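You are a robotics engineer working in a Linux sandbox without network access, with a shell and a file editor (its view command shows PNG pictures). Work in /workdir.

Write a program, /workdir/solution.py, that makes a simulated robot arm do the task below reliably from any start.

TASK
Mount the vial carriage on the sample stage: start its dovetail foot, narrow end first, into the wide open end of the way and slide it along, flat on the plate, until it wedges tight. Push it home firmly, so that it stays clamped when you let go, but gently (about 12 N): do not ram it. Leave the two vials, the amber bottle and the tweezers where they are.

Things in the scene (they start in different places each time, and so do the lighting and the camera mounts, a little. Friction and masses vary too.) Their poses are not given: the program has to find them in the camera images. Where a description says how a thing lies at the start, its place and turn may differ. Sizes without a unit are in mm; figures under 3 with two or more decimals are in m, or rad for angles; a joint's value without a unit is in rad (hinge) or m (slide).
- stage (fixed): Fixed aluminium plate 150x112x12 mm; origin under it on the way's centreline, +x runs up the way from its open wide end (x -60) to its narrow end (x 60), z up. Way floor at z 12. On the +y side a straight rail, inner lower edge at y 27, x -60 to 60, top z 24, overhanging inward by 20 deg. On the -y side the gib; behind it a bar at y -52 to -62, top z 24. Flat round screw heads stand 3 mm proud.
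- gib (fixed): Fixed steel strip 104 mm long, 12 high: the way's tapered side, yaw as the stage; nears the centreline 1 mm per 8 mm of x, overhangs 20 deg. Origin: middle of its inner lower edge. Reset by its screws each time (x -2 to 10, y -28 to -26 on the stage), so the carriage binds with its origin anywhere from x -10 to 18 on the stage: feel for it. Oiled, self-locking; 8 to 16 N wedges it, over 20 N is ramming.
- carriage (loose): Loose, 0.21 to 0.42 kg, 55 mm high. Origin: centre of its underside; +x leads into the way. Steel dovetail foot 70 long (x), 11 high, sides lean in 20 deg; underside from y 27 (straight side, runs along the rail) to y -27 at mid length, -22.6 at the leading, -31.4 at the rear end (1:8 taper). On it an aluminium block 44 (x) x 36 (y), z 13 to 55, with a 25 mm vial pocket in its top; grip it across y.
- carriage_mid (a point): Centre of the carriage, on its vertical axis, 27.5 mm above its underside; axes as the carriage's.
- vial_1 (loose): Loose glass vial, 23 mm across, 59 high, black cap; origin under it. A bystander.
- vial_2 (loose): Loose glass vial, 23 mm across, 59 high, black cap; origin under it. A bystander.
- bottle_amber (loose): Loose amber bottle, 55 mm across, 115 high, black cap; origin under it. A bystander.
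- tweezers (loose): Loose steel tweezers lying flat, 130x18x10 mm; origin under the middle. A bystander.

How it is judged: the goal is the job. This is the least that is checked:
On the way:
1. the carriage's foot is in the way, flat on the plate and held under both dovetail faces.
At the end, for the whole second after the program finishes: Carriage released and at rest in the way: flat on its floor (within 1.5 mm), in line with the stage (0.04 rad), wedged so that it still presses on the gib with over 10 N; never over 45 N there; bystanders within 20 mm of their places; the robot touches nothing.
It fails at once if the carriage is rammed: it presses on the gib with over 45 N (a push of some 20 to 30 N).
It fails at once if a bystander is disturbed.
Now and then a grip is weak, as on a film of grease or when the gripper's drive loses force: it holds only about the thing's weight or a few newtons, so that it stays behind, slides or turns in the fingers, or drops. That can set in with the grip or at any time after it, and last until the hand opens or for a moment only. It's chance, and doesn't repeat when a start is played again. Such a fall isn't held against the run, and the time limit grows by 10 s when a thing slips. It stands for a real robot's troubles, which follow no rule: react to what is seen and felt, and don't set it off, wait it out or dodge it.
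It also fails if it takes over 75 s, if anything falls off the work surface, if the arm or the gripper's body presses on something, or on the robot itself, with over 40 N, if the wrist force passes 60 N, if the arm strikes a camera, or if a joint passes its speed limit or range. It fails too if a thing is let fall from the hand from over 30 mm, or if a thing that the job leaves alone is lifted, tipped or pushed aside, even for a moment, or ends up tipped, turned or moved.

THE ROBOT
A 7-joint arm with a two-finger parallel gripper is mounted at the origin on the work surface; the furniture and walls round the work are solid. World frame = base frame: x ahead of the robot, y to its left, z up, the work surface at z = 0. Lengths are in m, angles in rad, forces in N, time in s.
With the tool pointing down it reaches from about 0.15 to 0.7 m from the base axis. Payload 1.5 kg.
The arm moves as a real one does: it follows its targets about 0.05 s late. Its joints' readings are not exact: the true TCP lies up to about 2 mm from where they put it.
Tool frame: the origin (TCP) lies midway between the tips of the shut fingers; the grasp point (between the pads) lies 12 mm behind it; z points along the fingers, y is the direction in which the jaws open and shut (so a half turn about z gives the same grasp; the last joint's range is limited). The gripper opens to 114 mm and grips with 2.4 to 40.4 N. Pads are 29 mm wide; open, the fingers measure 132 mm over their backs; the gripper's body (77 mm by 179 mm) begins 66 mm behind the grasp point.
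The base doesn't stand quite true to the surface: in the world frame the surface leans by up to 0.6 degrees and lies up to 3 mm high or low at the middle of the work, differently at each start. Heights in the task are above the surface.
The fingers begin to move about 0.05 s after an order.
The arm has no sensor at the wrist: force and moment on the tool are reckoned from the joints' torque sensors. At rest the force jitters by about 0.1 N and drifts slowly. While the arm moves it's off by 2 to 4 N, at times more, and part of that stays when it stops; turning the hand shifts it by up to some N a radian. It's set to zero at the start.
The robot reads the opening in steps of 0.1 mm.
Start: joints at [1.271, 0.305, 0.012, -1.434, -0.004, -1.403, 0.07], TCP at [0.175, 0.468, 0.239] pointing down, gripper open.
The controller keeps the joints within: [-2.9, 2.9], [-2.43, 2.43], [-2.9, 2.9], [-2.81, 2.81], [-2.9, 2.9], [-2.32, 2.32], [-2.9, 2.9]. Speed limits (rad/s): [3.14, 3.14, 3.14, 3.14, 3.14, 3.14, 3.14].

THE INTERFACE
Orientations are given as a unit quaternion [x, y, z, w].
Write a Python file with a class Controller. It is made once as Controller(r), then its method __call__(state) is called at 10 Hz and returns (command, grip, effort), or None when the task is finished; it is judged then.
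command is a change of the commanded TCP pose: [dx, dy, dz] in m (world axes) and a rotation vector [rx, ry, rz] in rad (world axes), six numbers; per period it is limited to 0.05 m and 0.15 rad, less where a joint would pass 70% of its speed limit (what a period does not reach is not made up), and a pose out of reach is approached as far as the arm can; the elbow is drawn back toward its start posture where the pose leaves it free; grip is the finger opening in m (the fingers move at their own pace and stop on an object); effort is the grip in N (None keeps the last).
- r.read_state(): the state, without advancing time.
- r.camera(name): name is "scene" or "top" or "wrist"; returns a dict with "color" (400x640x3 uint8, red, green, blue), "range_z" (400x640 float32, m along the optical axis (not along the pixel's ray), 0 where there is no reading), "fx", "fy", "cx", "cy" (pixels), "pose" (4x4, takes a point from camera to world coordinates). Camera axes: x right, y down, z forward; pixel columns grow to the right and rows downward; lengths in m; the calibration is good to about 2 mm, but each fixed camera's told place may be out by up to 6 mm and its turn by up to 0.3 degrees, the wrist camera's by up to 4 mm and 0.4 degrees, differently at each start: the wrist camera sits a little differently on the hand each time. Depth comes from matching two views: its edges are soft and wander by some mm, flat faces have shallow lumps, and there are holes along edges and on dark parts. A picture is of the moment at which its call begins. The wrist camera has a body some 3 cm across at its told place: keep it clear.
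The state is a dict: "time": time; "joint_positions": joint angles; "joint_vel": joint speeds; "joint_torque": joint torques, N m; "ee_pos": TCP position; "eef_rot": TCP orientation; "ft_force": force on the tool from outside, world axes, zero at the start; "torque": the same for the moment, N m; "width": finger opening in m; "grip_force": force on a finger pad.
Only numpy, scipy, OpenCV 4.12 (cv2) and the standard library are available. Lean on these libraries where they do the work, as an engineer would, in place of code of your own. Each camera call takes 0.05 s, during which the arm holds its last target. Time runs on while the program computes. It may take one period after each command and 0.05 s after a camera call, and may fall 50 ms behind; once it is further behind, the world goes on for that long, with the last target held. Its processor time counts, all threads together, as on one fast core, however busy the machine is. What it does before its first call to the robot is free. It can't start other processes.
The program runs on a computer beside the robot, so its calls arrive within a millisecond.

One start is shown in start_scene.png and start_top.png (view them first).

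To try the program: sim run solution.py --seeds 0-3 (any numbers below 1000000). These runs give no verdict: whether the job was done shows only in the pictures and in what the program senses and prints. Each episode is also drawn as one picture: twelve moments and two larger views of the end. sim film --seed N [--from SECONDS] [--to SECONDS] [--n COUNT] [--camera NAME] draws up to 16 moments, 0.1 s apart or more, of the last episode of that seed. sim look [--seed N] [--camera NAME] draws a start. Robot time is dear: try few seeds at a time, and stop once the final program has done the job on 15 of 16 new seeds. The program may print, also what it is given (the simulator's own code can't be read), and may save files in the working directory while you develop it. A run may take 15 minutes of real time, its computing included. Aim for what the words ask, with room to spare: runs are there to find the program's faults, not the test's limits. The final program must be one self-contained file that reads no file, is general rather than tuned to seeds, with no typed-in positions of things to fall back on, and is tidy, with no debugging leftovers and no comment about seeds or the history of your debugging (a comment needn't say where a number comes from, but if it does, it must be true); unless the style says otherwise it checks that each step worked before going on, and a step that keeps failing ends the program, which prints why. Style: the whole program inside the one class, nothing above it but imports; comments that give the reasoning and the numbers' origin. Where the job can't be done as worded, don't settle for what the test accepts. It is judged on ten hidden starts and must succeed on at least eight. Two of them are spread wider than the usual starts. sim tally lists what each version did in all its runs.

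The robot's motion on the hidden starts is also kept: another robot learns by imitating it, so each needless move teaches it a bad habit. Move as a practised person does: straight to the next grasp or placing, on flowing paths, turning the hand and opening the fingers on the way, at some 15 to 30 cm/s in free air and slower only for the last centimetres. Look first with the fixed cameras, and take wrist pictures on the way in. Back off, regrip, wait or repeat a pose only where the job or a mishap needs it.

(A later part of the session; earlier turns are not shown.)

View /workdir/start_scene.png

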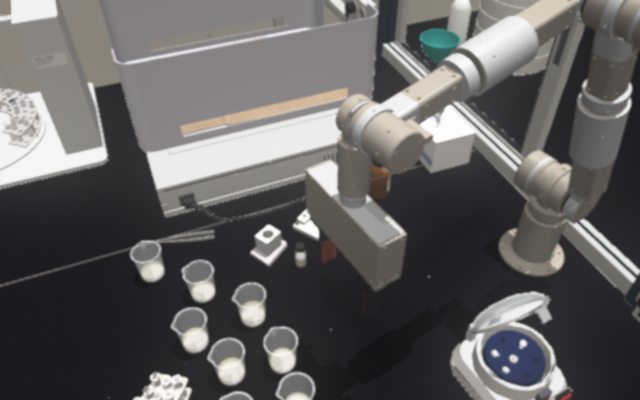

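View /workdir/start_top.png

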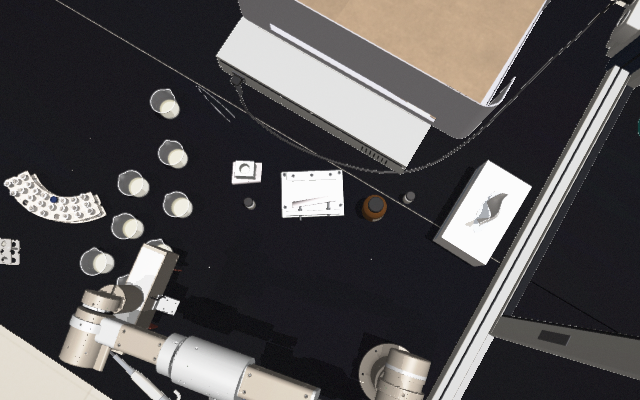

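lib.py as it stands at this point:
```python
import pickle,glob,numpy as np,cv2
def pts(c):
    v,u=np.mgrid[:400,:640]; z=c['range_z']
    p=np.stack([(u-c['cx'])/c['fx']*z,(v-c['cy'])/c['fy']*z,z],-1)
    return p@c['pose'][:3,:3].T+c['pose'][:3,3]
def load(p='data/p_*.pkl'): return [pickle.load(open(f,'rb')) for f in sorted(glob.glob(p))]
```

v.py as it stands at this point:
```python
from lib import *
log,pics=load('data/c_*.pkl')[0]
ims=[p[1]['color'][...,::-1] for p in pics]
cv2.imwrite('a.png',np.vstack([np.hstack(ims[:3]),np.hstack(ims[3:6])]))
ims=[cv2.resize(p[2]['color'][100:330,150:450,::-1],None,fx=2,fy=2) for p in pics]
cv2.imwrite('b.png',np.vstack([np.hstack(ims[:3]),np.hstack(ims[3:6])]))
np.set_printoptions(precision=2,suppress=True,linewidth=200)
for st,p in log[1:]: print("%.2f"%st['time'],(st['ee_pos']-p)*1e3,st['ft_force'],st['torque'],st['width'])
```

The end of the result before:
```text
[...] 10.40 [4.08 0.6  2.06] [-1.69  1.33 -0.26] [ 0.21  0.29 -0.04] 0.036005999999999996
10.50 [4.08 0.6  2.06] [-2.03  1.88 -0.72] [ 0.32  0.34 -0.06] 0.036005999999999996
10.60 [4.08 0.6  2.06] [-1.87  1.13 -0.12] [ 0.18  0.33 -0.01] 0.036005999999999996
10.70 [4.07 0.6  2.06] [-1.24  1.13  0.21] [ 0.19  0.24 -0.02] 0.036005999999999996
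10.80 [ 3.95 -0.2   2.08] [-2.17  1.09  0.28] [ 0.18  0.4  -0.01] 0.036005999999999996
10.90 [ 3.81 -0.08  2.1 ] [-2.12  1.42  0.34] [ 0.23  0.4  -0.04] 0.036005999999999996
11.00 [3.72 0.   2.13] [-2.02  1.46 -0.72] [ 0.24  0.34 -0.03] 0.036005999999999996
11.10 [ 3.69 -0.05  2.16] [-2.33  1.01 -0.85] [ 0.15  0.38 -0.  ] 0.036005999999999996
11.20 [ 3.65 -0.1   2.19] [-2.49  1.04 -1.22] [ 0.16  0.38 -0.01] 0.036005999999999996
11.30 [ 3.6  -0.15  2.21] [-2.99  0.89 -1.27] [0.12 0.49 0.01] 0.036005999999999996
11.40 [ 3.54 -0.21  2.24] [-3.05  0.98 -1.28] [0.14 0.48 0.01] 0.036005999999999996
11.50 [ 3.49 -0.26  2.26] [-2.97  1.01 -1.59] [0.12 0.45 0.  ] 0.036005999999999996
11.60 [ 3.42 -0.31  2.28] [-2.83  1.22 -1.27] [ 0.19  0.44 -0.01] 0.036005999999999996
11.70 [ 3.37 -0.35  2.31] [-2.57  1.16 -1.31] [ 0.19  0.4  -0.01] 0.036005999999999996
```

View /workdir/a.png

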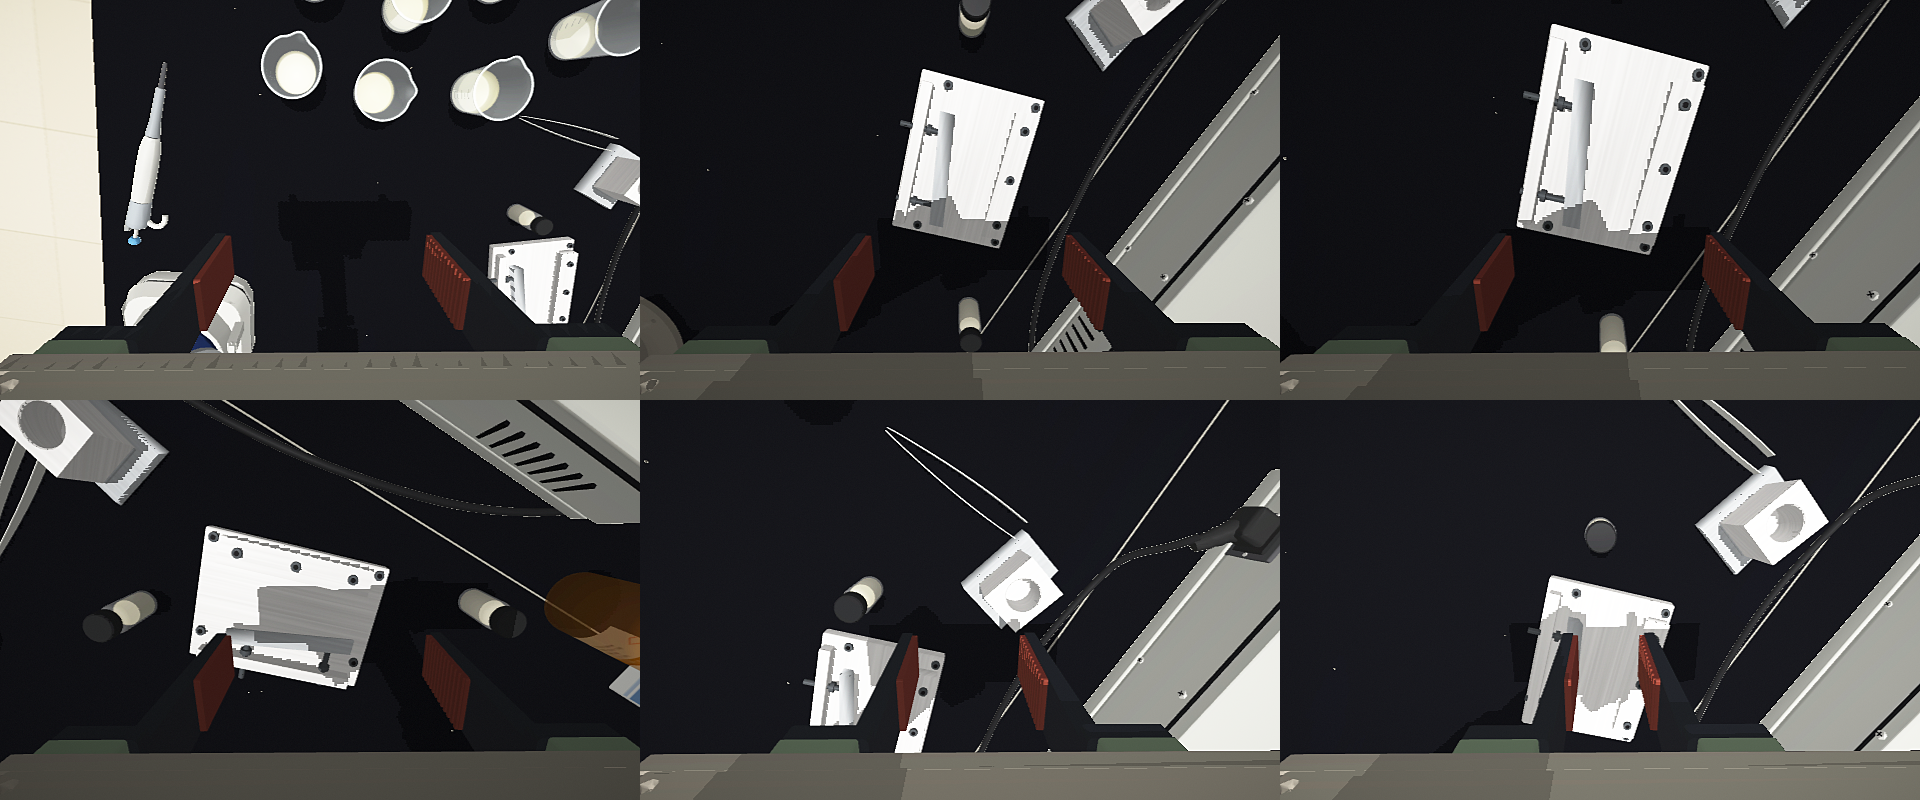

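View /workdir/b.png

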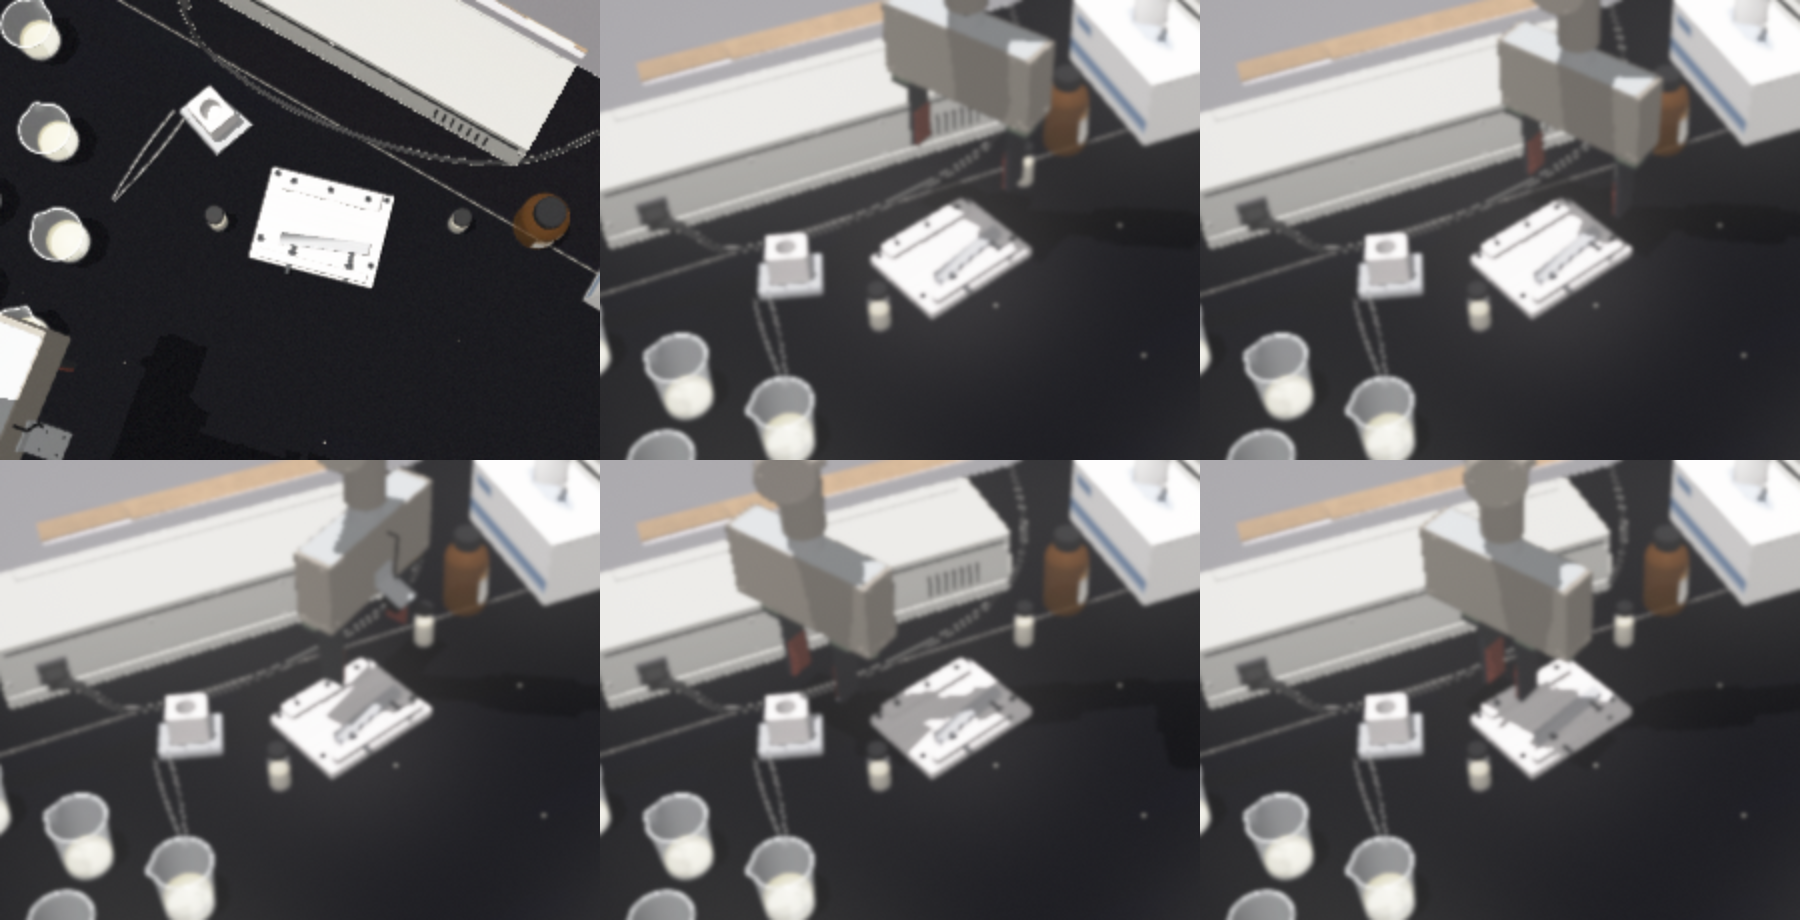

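```bash
cd /workdir; cat > v.py <<'E'
from lib import *
from scipy.spatial.transform import Rotation as R
np.set_printoptions(precision=2,suppress=True,linewidth=200)
log,pics=load('data/c_*.pkl')[0]
def T(st):
    M=np.eye(4);M[:3,:3]=R.from_quat(st['eef_rot']).as_matrix();M[:3,3]=st['ee_pos'];return M
for p in pics: 
    X=np.linalg.inv(T(p[0]))@p[1]['pose']; print(X[:3,3]*1e3,R.from_matrix(X[:3,:3]).as_euler('xyz',degrees=True))
for d in load():
    X=np.linalg.inv(T(d['st']))@d['wrist']['pose']; print(X[:3,3]*1e3,R.from_matrix(X[:3,:3]).as_euler('xyz',degrees=True))
c=pics[2][1]; P=pts(c)
h=cv2.applyColorMap(np.clip((P[...,2]+.005)/.04*255,0,255).astype('u1'),cv2.COLORMAP_TURBO); h[c['range_z']==0]=0
a=cv2.resize(np.hstack([c['color'][:280,200:460,::-1],h[:280,200:460]]),None,fx=3.5,fy=3.5,interpolation=cv2.INTER_CUBIC)
cv2.imwrite('a.png',a)
c=pics[4][1]; P=pts(c)
h=cv2.applyColorMap(np.clip((P[...,2]+.005)/.07*255,0,255).astype('u1'),cv2.COLORMAP_TURBO); h[c['range_z']==0]=0
a=cv2.resize(np.hstack([c['color'][100:260,180:450,::-1],h[100:260,180:450]]),None,fx=3.5,fy=3.5,interpolation=cv2.INTER_CUBIC)
c=pics[1][1]
b=cv2.resize(cv2.convertScaleAbs(c['color'][210:370,50:590,::-1],alpha=2.5),None,fx=3.5,fy=3.5,interpolation=cv2.INTER_CUBIC)
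cv2.imwrite('b.png',np.vstack([a,b]))
E
python3 v.py
```

View /workdir/a.png

View /workdir/b.png

```text
[  82.77   -3.67 -164.81] [-16.85  -0.06  90.01]
[  82.77   -3.67 -164.81] [-16.85  -0.06  90.01]
[  82.77   -3.67 -164.81] [-16.85  -0.06  90.01]
[  82.77   -3.67 -164.81] [-16.86  -0.06  90.01]
[  82.77   -3.67 -164.81] [-16.85  -0.06  90.01]
[  82.77   -3.67 -164.81] [-16.85  -0.06  90.01]
[  82.77   -2.92 -164.87] [-16.85  -0.03  90.07]
[  82.77   -3.67 -164.83] [-16.85  -0.06  90.01]
[  82.78   -3.67 -164.84] [-16.85  -0.06  90.01]
[  82.76   -3.46 -164.83] [-16.85  -0.04  90.03]
[  82.78   -3.67 -164.84] [-16.85  -0.06  90.01]
[  82.76   -3.59 -164.83] [-16.86  -0.05  90.01]
[  82.76   -3.56 -164.84] [-16.85  -0.05  90.02]
[  82.76   -3.47 -164.83] [-16.85  -0.06  90.03]
```

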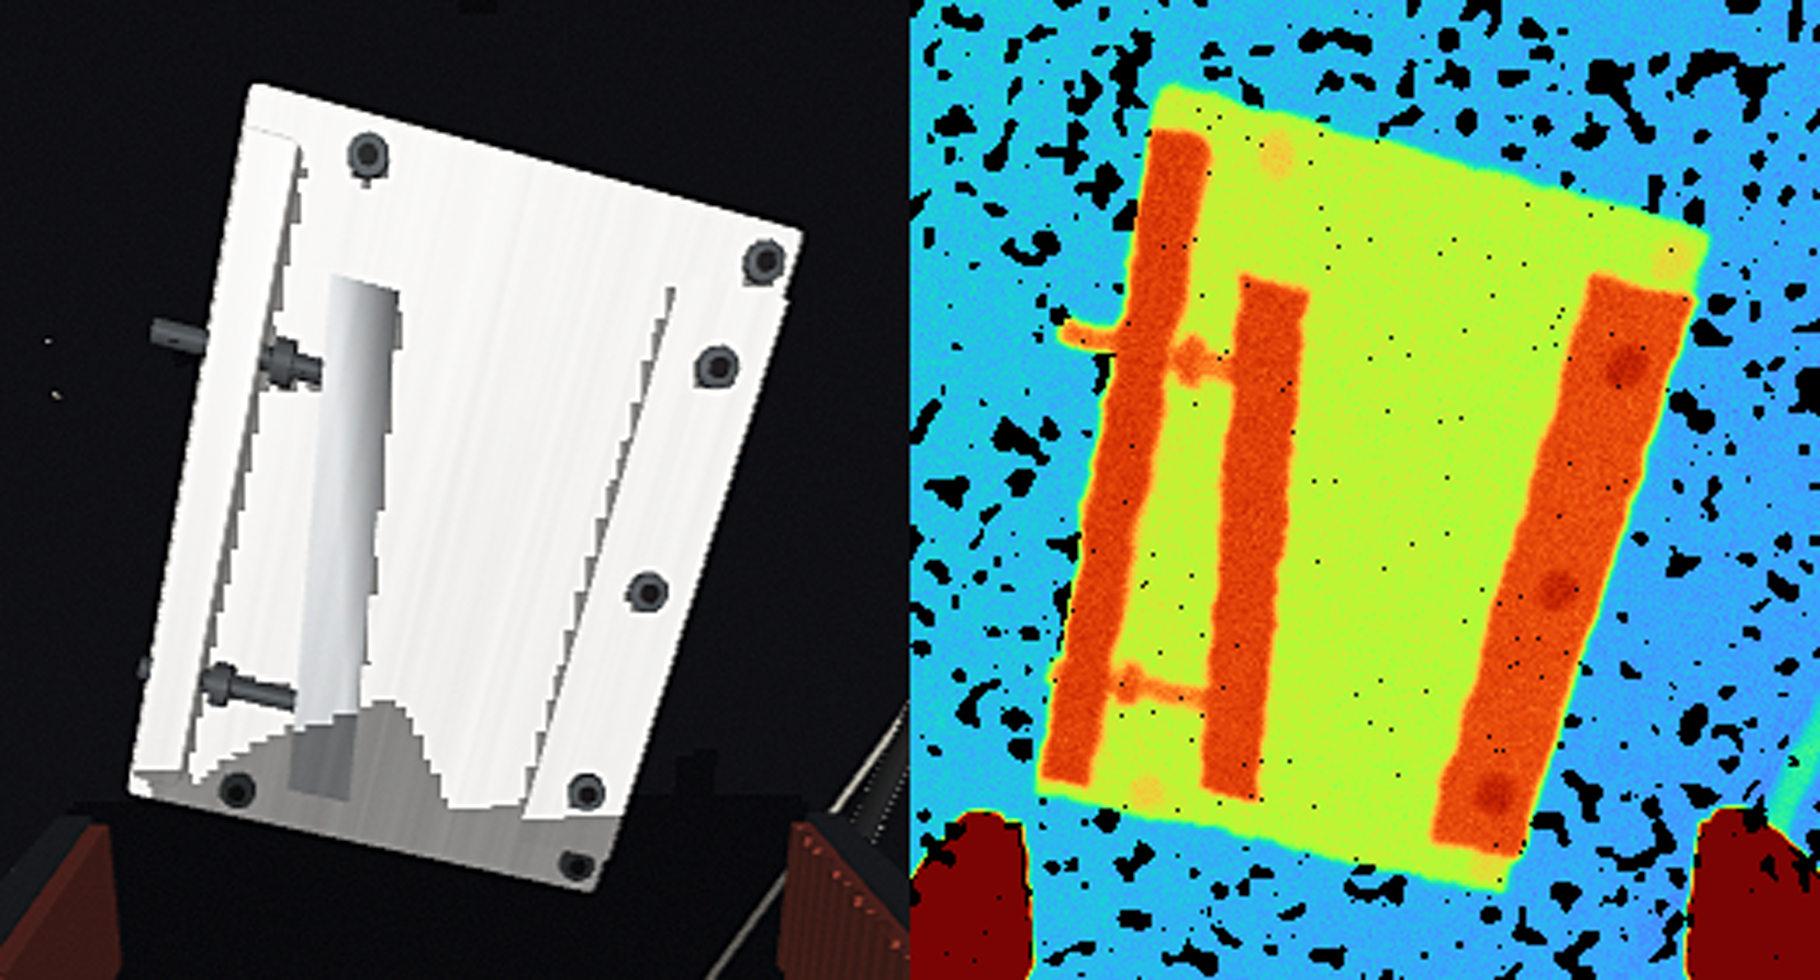

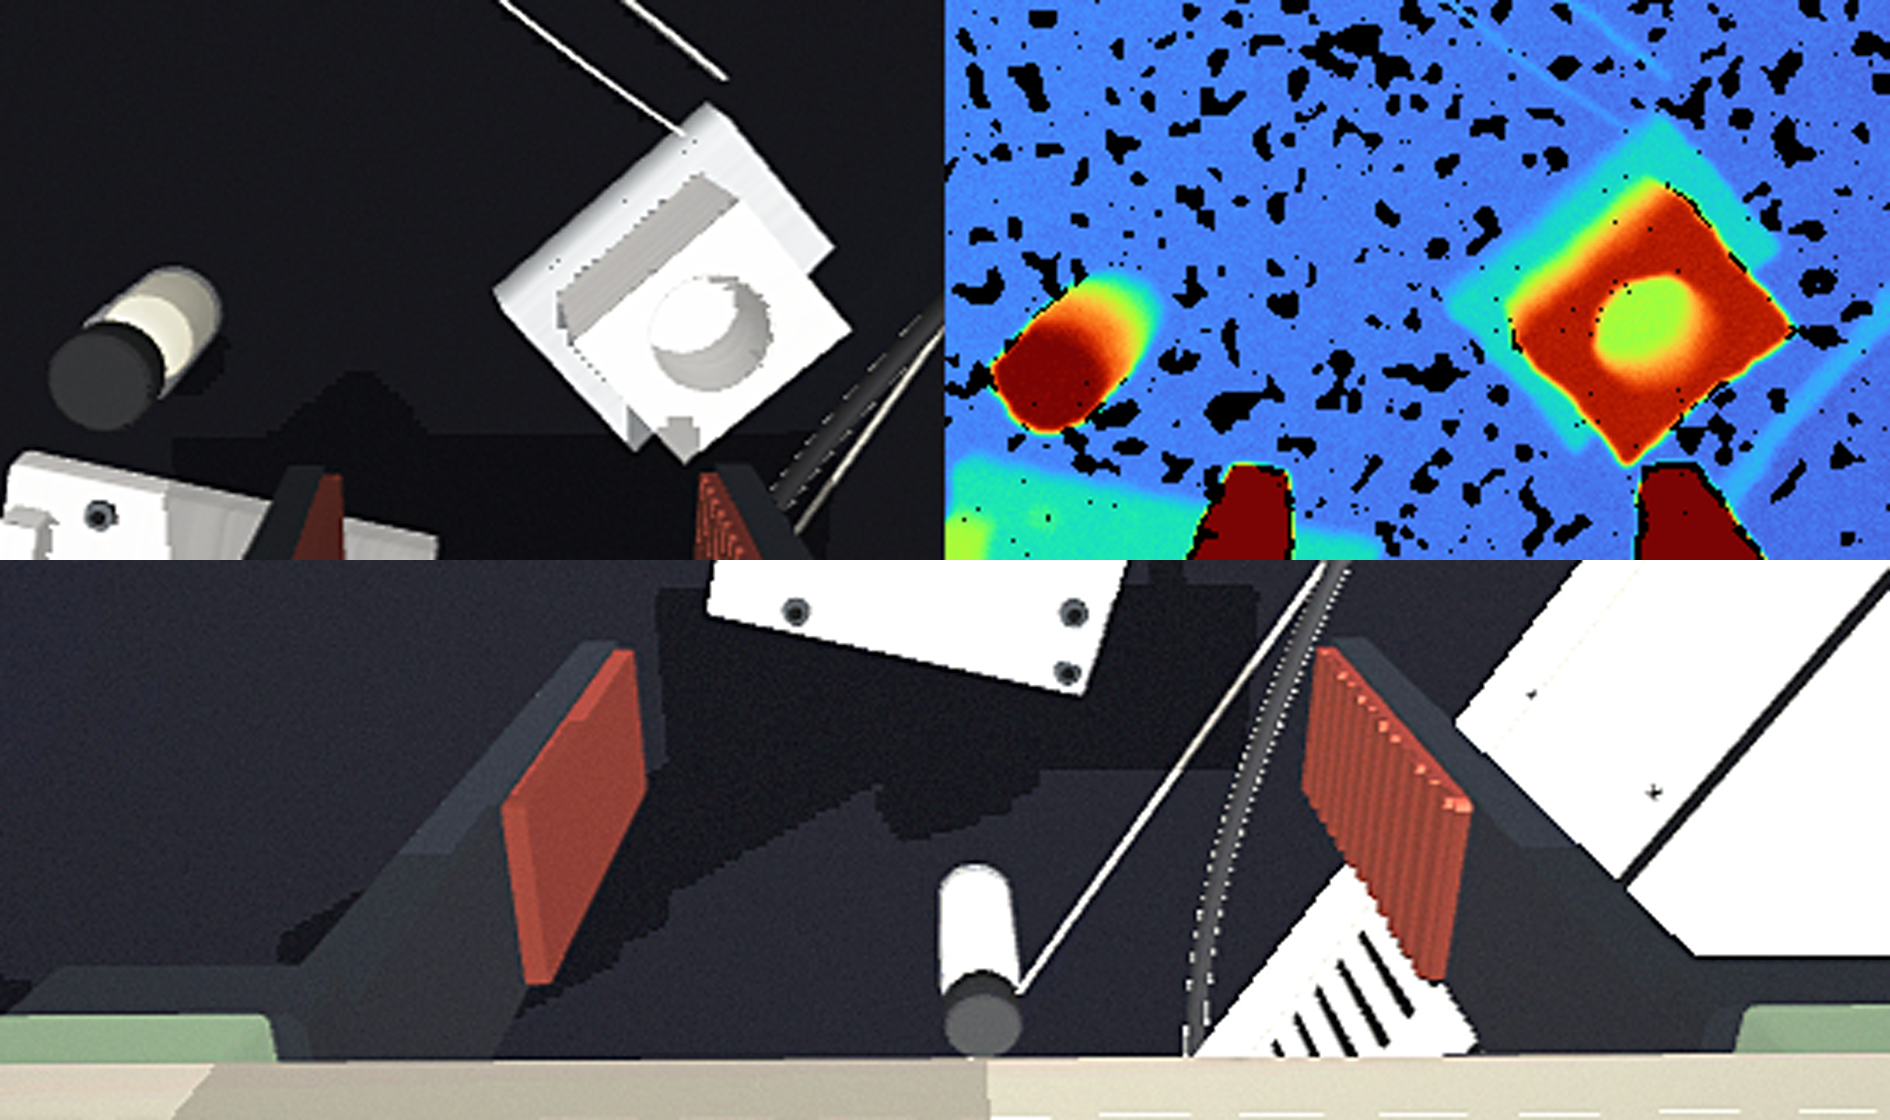

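```bash
cd /workdir; cat > v.py <<'E'
from lib import *
from scipy.spatial.transform import Rotation as R
np.set_printoptions(precision=2,suppress=True,linewidth=200)
log,pics=load('data/c_*.pkl')[0]
for st,p in log[-38:]: print("%.1f"%st['time'],st['ft_force'],st['torque'],st['joint_torque'],st['joint_vel'])
c=pics[2][1]; P=pts(c)
K=np.array([[c['fx'],0,c['cx']],[0,c['fy'],c['cy']],[0,0,1]])
px=lambda a:(np.array(a,float)+.5)/3.5-.5+[200,0]
ok,rv,tv=cv2.solvePnP(np.array([[-75,-62,12],[-75,50,12],[75,50,12],[75,-62,12.]])/1e3,px([[253,82],[804,232],[596,892],[128,793]]),K,None,flags=cv2.SOLVEPNP_IPPE)
M=np.eye(4);M[:3,:3]=cv2.Rodrigues(rv)[0];M[:3,3]=tv.ravel();W=c['pose']@M;print(W[:3,3]*1e3,R.from_matrix(W[:3,:3]).as_euler('xyz',degrees=True))
Q=(P-W[:3,3])@W[:3,:3]*1e3
def onz(uv,z):
    d=np.linalg.inv(M); o=d[:3,3]; r=d[:3,:3]@np.linalg.solve(K,np.r_[px(uv),1]); return (o+r*(z/1e3-o[2])/r[2])*1e3
for uv,z in [((368,155),15),((764,261),15),((237,790),15),((577,865),15),((717,367),27),((647,592),27),((587,792),27),((300,148),24),((247,125),24),((185,772),24),((672,290),24),((789,298),24),((523,818),24),((332,274),24),((399,291),24),((350,801),24),((289,789),24),((153,330),18)]:
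    u,v=px(uv).round().astype(int);print(uv,onz(uv,z),Q[v,u])
for uv in [(500,300),(450,600),(400,750),(100,100),(850,500)]:
    u,v=px(uv).round().astype(int);print(Q[v,u])
# pads in tool frame
def T(st):
    M=np.eye(4);M[:3,:3]=R.from_quat(st['eef_rot']).as_matrix();M[:3,3]=st['ee_pos'];return M
for d in load():
    c=d['wrist'];Ti=np.linalg.inv(T(d['st']));Q=(pts(c)@Ti[:3,:3].T+Ti[:3,3])*1e3
    col=c['color'].astype(int);red=(col[...,0]>1.8*col[...,1])&(col[...,0]>35)&(c['range_z']>0)&(c['range_z']<.2)
    red=cv2.erode(red.astype('u1'),np.ones((3,3)))>0
    q=Q[red]
    print([ (np.percentile(q[s*q[:,1]>0],[1,50,99],axis=0).T.round(1).tolist()) for s in(-1,1)])
E
python3 v.py
```

```text
7.8 [-0.75  1.79 -1.1 ] [ 0.28  0.09 -0.04] [ -0.17 -16.21  -2.53  10.07  -0.63  -0.42  -0.12] [ 0.03  0.01 -0.04  0.01  0.02 -0.   -0.01]
8.0 [-0.59  1.58  0.24] [ 0.2   0.2  -0.03] [  0.11 -25.49  -2.4    5.91  -0.52   0.26  -0.07] [ 0.03 -0.02 -0.05 -0.09  0.04  0.09 -0.02]
8.1 [-1.05  1.03 -1.2 ] [ 0.14  0.16 -0.02] [  0.27 -26.32  -2.25   6.63  -0.48   0.32  -0.08] [ 0.05 -0.21 -0.09 -0.36  0.06  0.07 -0.02]
8.2 [-1.42  1.05  0.62] [ 0.15  0.32 -0.01] [  0.05 -24.83  -2.43   5.96  -0.53   0.48  -0.05] [ 0.07 -0.3  -0.1  -0.49  0.07  0.16 -0.02]
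8.3 [-1.55  1.2  -0.65] [ 0.18  0.28 -0.02] [ -0.04 -24.2   -2.52   6.34  -0.64   0.46  -0.1 ] [ 0.08 -0.34 -0.1  -0.55  0.08  0.2  -0.03]
8.4 [-2.29  1.66 -0.49] [ 0.28  0.38 -0.04] [ -0.41 -23.01  -2.85   6.39  -0.83   0.48  -0.11] [ 0.09 -0.34 -0.1  -0.53  0.07  0.2  -0.03]
8.5 [-1.1   2.11 -0.84] [ 0.33  0.16 -0.08] [ -0.16 -21.97  -2.67   5.83  -0.71   0.13  -0.14] [ 0.08 -0.29 -0.09 -0.45  0.06  0.09 -0.02]
8.6 [-0.71 -0.93 -1.35] [-0.17  0.08  0.05] [  1.07 -21.74  -1.42   6.63   0.01   0.6   -0.02] [ 0.07 -0.2  -0.07 -0.31  0.04  0.16 -0.02]
8.7 [-2.06  0.91 -0.35] [ 0.17  0.34 -0.02] [  0.09 -20.69  -2.31   6.44  -0.61   0.6   -0.09] [ 0.04 -0.08 -0.05 -0.12  0.    0.13 -0.02]
8.8 [-1.42  0.59 -0.88] [ 0.1   0.19 -0.03] [  0.41 -20.34  -2.06   6.46  -0.45   0.47  -0.09] [ 0.02 -0.   -0.03 -0.01  0.01  0.04 -0.01]
8.9 [-1.78  0.88 -0.77] [ 0.14  0.3  -0.  ] [  0.13 -20.8   -2.36   6.47  -0.53   0.53  -0.08] [ 0.02 -0.   -0.03 -0.    0.02  0.02 -0.01]
9.0 [-2.26  0.04 -0.1 ] [0.01 0.4  0.04] [  0.32 -20.55  -2.12   6.65  -0.39   0.81  -0.03] [ 0.02 -0.   -0.03  0.    0.01  0.   -0.01]
9.1 [-2.74 -0.3  -0.73] [-0.08  0.45  0.06] [  0.32 -20.84  -2.09   7.29  -0.44   0.98   0.  ] [ 0.02  0.   -0.03  0.    0.01  0.   -0.01]
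9.3 [-1.92  0.2   0.05] [0.03 0.36 0.03] [  0.27 -20.48  -2.19   6.45  -0.38   0.73  -0.04] [ 0.01 -0.01 -0.03 -0.01  0.01  0.   -0.03]
9.4 [-1.8   0.69 -1.34] [ 0.09  0.28 -0.  ] [  0.21 -20.96  -2.31   6.67  -0.49   0.57  -0.05] [ 0.01 -0.01 -0.03 -0.01  0.01  0.01 -0.03]
9.5 [-1.08  0.64 -1.9 ] [ 0.08  0.11 -0.01] [  0.45 -21.13  -2.13   6.55  -0.34   0.4   -0.07] [ 0.01 -0.01 -0.03 -0.01  0.01  0.   -0.03]
9.6 [-2.36 -0.03 -0.59] [-0.02  0.4   0.04] [  0.31 -20.69  -2.22   6.87  -0.46   0.88  -0.05] [ 0.01 -0.01 -0.03 -0.01  0.01  0.01 -0.03]
9.7 [-1.99 -0.89 -0.87] [-0.17  0.33  0.07] [  0.69 -20.79  -1.79   7.12  -0.18   0.92   0.03] [ 0.01 -0.01 -0.03 -0.01  0.01  0.   -0.03]
9.8 [-1.63 -0.38 -0.23] [-0.08  0.28  0.04] [  0.67 -20.42  -1.85   6.55  -0.23   0.78  -0.01] [ 0.01 -0.01 -0.03 -0.01  0.01  0.   -0.03]
9.9 [-2.03 -0.06  0.89] [-0.02  0.41  0.03] [  0.43 -19.91  -2.09   6.31  -0.37   0.84  -0.05] [ 0.   -0.01 -0.03 -0.01  0.01  0.   -0.03]
10.0 [-2.71 -0.87 -0.06] [-0.16  0.49  0.09] [  0.53 -20.42  -1.96   7.11  -0.31   1.13   0.04] [ 0.01 -0.01 -0.03 -0.01  0.01  0.   -0.03]
10.1 [-1.82  1.6   0.92] [ 0.28  0.37 -0.04] [ -0.1  -19.73  -2.73   5.77  -0.73   0.47  -0.11] [ 0.   -0.01 -0.03 -0.01  0.01  0.   -0.03]
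10.2 [-1.82  0.74 -0.82] [ 0.12  0.3  -0.01] [  0.22 -20.56  -2.42   6.48  -0.51   0.57  -0.06] [ 0.   -0.01 -0.03 -0.01  0.01  0.   -0.03]
10.3 [-1.05  0.28 -0.31] [0.04 0.19 0.01] [  0.55 -20.28  -2.06   6.17  -0.32   0.47  -0.04] [ 0.   -0.01 -0.02 -0.01  0.01  0.01 -0.03]
10.4 [-1.69  1.33 -0.26] [ 0.21  0.29 -0.04] [  0.03 -20.21  -2.61   6.08  -0.61   0.45  -0.07] [ 0.   -0.01 -0.02 -0.01  0.01  0.   -0.03]
10.5 [-2.03  1.88 -0.72] [ 0.32  0.34 -0.06] [ -0.28 -20.42  -2.9    6.25  -0.78   0.45  -0.13] [ 0.   -0.01 -0.02 -0.01  0.01  0.   -0.03]
10.6 [-1.87  1.13 -0.12] [ 0.18  0.33 -0.01] [  0.06 -20.18  -2.59   6.23  -0.6    0.58  -0.09] [ 0.   -0.01 -0.02 -0.01  0.01  0.01 -0.03]
10.7 [-1.24  1.13  0.21] [ 0.19  0.24 -0.02] [  0.15 -19.89  -2.46   5.86  -0.48   0.41  -0.1 ] [ 0.   -0.01 -0.02 -0.01  0.01  0.   -0.02]
10.8 [-2.17  1.09  0.28] [ 0.18  0.4  -0.01] [  0.12 -19.55  -2.57   6.28  -0.67   0.62  -0.08] [ 0.01 -0.   -0.02 -0.    0.01 -0.01 -0.01]
10.9 [-2.12  1.42  0.34] [ 0.23  0.4  -0.04] [ -0.13 -19.16  -2.75   6.42  -0.73   0.61  -0.11] [ 0.02  0.   -0.01 -0.    0.01  0.   -0.01]
11.0 [-2.02  1.46 -0.72] [ 0.24  0.34 -0.03] [ -0.07 -19.12  -2.74   6.93  -0.73   0.53  -0.12] [ 0.01 -0.   -0.02  0.    0.01 -0.   -0.01]
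11.1 [-2.33  1.01 -0.85] [ 0.15  0.38 -0.  ] [ -0.04 -18.69  -2.71   7.48  -0.65   0.63  -0.1 ] [ 0.01  0.   -0.01 -0.    0.01  0.   -0.  ]
11.2 [-2.49  1.04 -1.22] [ 0.16  0.38 -0.01] [ -0.08 -18.19  -2.75   8.05  -0.67   0.71  -0.06] [ 0.01  0.   -0.01 -0.    0.    0.   -0.01]
11.3 [-2.99  0.89 -1.27] [0.12 0.49 0.01] [ -0.13 -17.49  -2.76   8.64  -0.68   0.85  -0.06] [ 0.01 -0.   -0.01  0.    0.01 -0.   -0.  ]
11.4 [-3.05  0.98 -1.28] [0.14 0.48 0.01] [ -0.18 -16.69  -2.82   9.1   -0.75   0.82  -0.05] [ 0.01 -0.   -0.01 -0.    0.01 -0.   -0.  ]
11.5 [-2.97  1.01 -1.59] [0.12 0.45 0.  ] [ -0.18 -15.85  -2.82   9.59  -0.72   0.83  -0.06] [ 0.01 -0.   -0.01  0.    0.    0.   -0.01]
11.6 [-2.83  1.22 -1.27] [ 0.19  0.44 -0.01] [ -0.24 -14.74  -2.88   9.88  -0.76   0.77  -0.05] [ 0.01  0.   -0.01 -0.    0.    0.   -0.  ]
11.7 [-2.57  1.16 -1.31] [ 0.19  0.4  -0.01] [ -0.1  -13.64  -2.81  10.38  -0.7    0.69  -0.07] [ 0.01  0.   -0.01  0.    0.   -0.   -0.  ]
[400.8  198.78  25.62] [-179.57   13.39   -0.18]
(368, 155) [-17.85 -74.67  15.  ] [-18.58 -73.83  10.47]
(764, 261) [ 69.08 -57.55  15.  ] [ 56.95 -55.61  -5.79]
(237, 790) [-49.24  54.49  15.  ] [-49.41  54.81  16.6 ]
(577, 865) [32.64 82.24 15.  ] [25.78 74.28 -0.3 ]
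(717, 367) [ 66.44 -35.63  27.  ] [ 42.32 -35.89 -16.64]
(647, 592) [52.48 16.89 27.  ] [ 32.82   8.13 -12.84]
(587, 792) [39.45 68.25 27.  ] [ 22.79  51.36 -11.21]
(300, 148) [-29.79 -76.94  24.  ] [-32.01 -74.22   9.19]
(247, 125) [-40.03 -80.55  24.  ] [-40.65 -79.68  18.51]
(185, 772) [-60.2   52.64  24.  ] [-60.58  50.47  18.87]
(672, 290) [ 52.3  -51.97  24.  ] [ 39.36 -50.36  -2.92]
(789, 298) [ 81.54 -50.74  24.  ] [ 67.15 -49.04   0.72]
(523, 818) [21.34 72.33 24.  ] [12.62 60.67 -0.33]
(332, 274) [-23.94 -53.79  24.  ] [-26.52 -52.62   9.99]
(399, 291) [ -9.85 -50.74  24.  ] [-13.04 -49.57   8.39]
(350, 801) [-22.36  63.46  24.  ] [ -60.76  -35.34 -206.93]
(289, 789) [-36.76  59.02  24.  ] [-37.75  55.7   16.06]
(153, 330) [-60.53 -42.38  18.  ] [-60.78 -42.37  19.34]
[  7.04 -48.59   8.43]
[-2.17 12.56  9.73]
[-12.76  46.95  11.59]
[ -60.76  -35.34 -206.93]
[87.31 -7.75  1.65]
[[[-10.8, 3.2, 14.0], [-58.3, -56.1, -55.3], [-52.1, -37.1, -8.2]], [[-11.8, 2.3, 13.8], [57.0, 57.9, 60.2], [-51.5, -36.3, -6.8]]]
[[[-13.8, 0.3, 11.4], [-58.7, -56.5, -55.6], [-49.8, -35.1, -5.2]], [[-14.5, -0.2, 10.6], [56.7, 57.5, 59.8], [-49.9, -35.6, -5.2]]]
[[[-13.4, 1.7, 11.8], [-57.7, -55.7, -54.8], [-52.1, -37.4, -7.5]], [[-13.6, 0.7, 11.8], [57.4, 58.3, 60.5], [-51.1, -36.2, -6.3]]]
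[[[-12.5, 1.5, 12.2], [-61.5, -59.3, -58.3], [-51.5, -36.2, -6.8]], [[-13.0, 1.5, 12.7], [53.6, 54.4, 56.6], [-50.9, -35.8, -6.8]]]
[[[-8.4, 5.6, 16.4], [-58.4, -56.3, -55.5], [-48.1, -33.0, -3.6]], [[-9.7, 5.6, 16.3], [57.3, 58.4, 60.7], [-48.2, -34.7, -3.4]]]
[[[-11.6, 2.9, 13.8], [-57.8, -55.6, -54.9], [-53.5, -39.7, -9.3]], [[-12.1, 2.6, 13.8], [57.4, 58.3, 60.7], [-53.1, -37.9, -7.9]]]
[[[-10.5, 5.7, 14.3], [-59.1, -57.0, -56.1], [-47.5, -29.2, -2.9]], [[-10.7, 3.2, 14.8], [56.2, 57.3, 59.4], [-46.9, -31.0, -2.2]]]
[[[-11.3, 2.9, 13.6], [-59.9, -57.8, -56.9], [-51.7, -37.1, -7.1]], [[-11.7, 3.3, 14.0], [55.3, 56.1, 58.2], [-51.3, -36.8, -7.2]]]
```

```bash
cd /workdir; sed -i 's/SOLVEPNP_IPPE/SOLVEPNP_SQPNP/; /log\[-38:\]/d; /^# pads/,$d' v.py; cat >> v.py <<'E'
A=[];B=[]
for st,p in log[3:]:
    Rm=R.from_quat(st['eef_rot']).as_matrix(); A.append(st['ft_force']@Rm); B.append(st['torque']@Rm)
A=np.array(A);B=np.array(B);A1=np.c_[A,np.ones(len(A))];X=np.linalg.lstsq(A1,B,rcond=None)[0];print(X.T*1e3,(B-A1@X).std(0)*1e3)
E
python3 v.py
```

```text
[400.71 199.11   1.35] [  -0.93   -0.5  -103.74]
(368, 155) [-67.29 -37.69  15.  ] [-66.6  -37.27  18.9 ]
(764, 261) [-67.35  43.1   15.  ] [-66.89  42.11  18.4 ]
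(237, 790) [ 67.31 -37.74  15.  ] [ 65.82 -37.87  17.96]
(577, 865) [67.86 42.88 15.  ] [66.8  41.62 18.14]
(717, 367) [-44.93  36.88  27.  ] [-44.77  35.09  31.88]
(647, 592) [ 0.5  36.58 27.  ] [ 0.37 35.53 29.68]
(587, 792) [45.6  36.75 27.  ] [44.78 35.74 29.72]
(300, 148) [-63.88 -49.51  24.  ] [-63.94 -49.85  23.03]
(247, 125) [-65.31 -59.7   24.  ] [-66.91 -61.29  15.84]
(185, 772) [ 61.93 -48.84  24.  ] [ 64.26 -49.96  18.19]
(672, 290) [-56.63  24.85  24.  ] [-57.63  26.03  19.29]
(789, 298) [-60.59  47.34  24.  ] [-62.6   51.94   9.77]
(523, 818) [55.77 25.46 24.  ] [56.59 25.96 21.15]
(332, 274) [-44.05 -39.2   24.  ] [-44.17 -39.77  20.81]
(399, 291) [-44.1  -26.12  24.  ] [-44.36 -25.92  19.46]
(350, 801) [ 60.45 -12.61  24.  ] [-27.83 -22.49 239.81]
(289, 789) [ 60.71 -26.16  24.  ] [ 63.98 -26.48  15.99]
(153, 330) [-26.06 -71.84  18.  ] [-25.96 -71.87  18.89]
[-48.03  -6.64  15.11]
[13.6  -1.41 15.07]
[49.55 -3.85 15.11]
[-27.83 -22.49 239.81]
[-27.05  80.51   4.05]
[[   0.2  -175.65  -48.05   10.34]
 [ 172.58   -0.29  -11.74  -10.85]
 [  47.19   13.5     2.06   -6.61]] [16.41 16.17  9.34]
```

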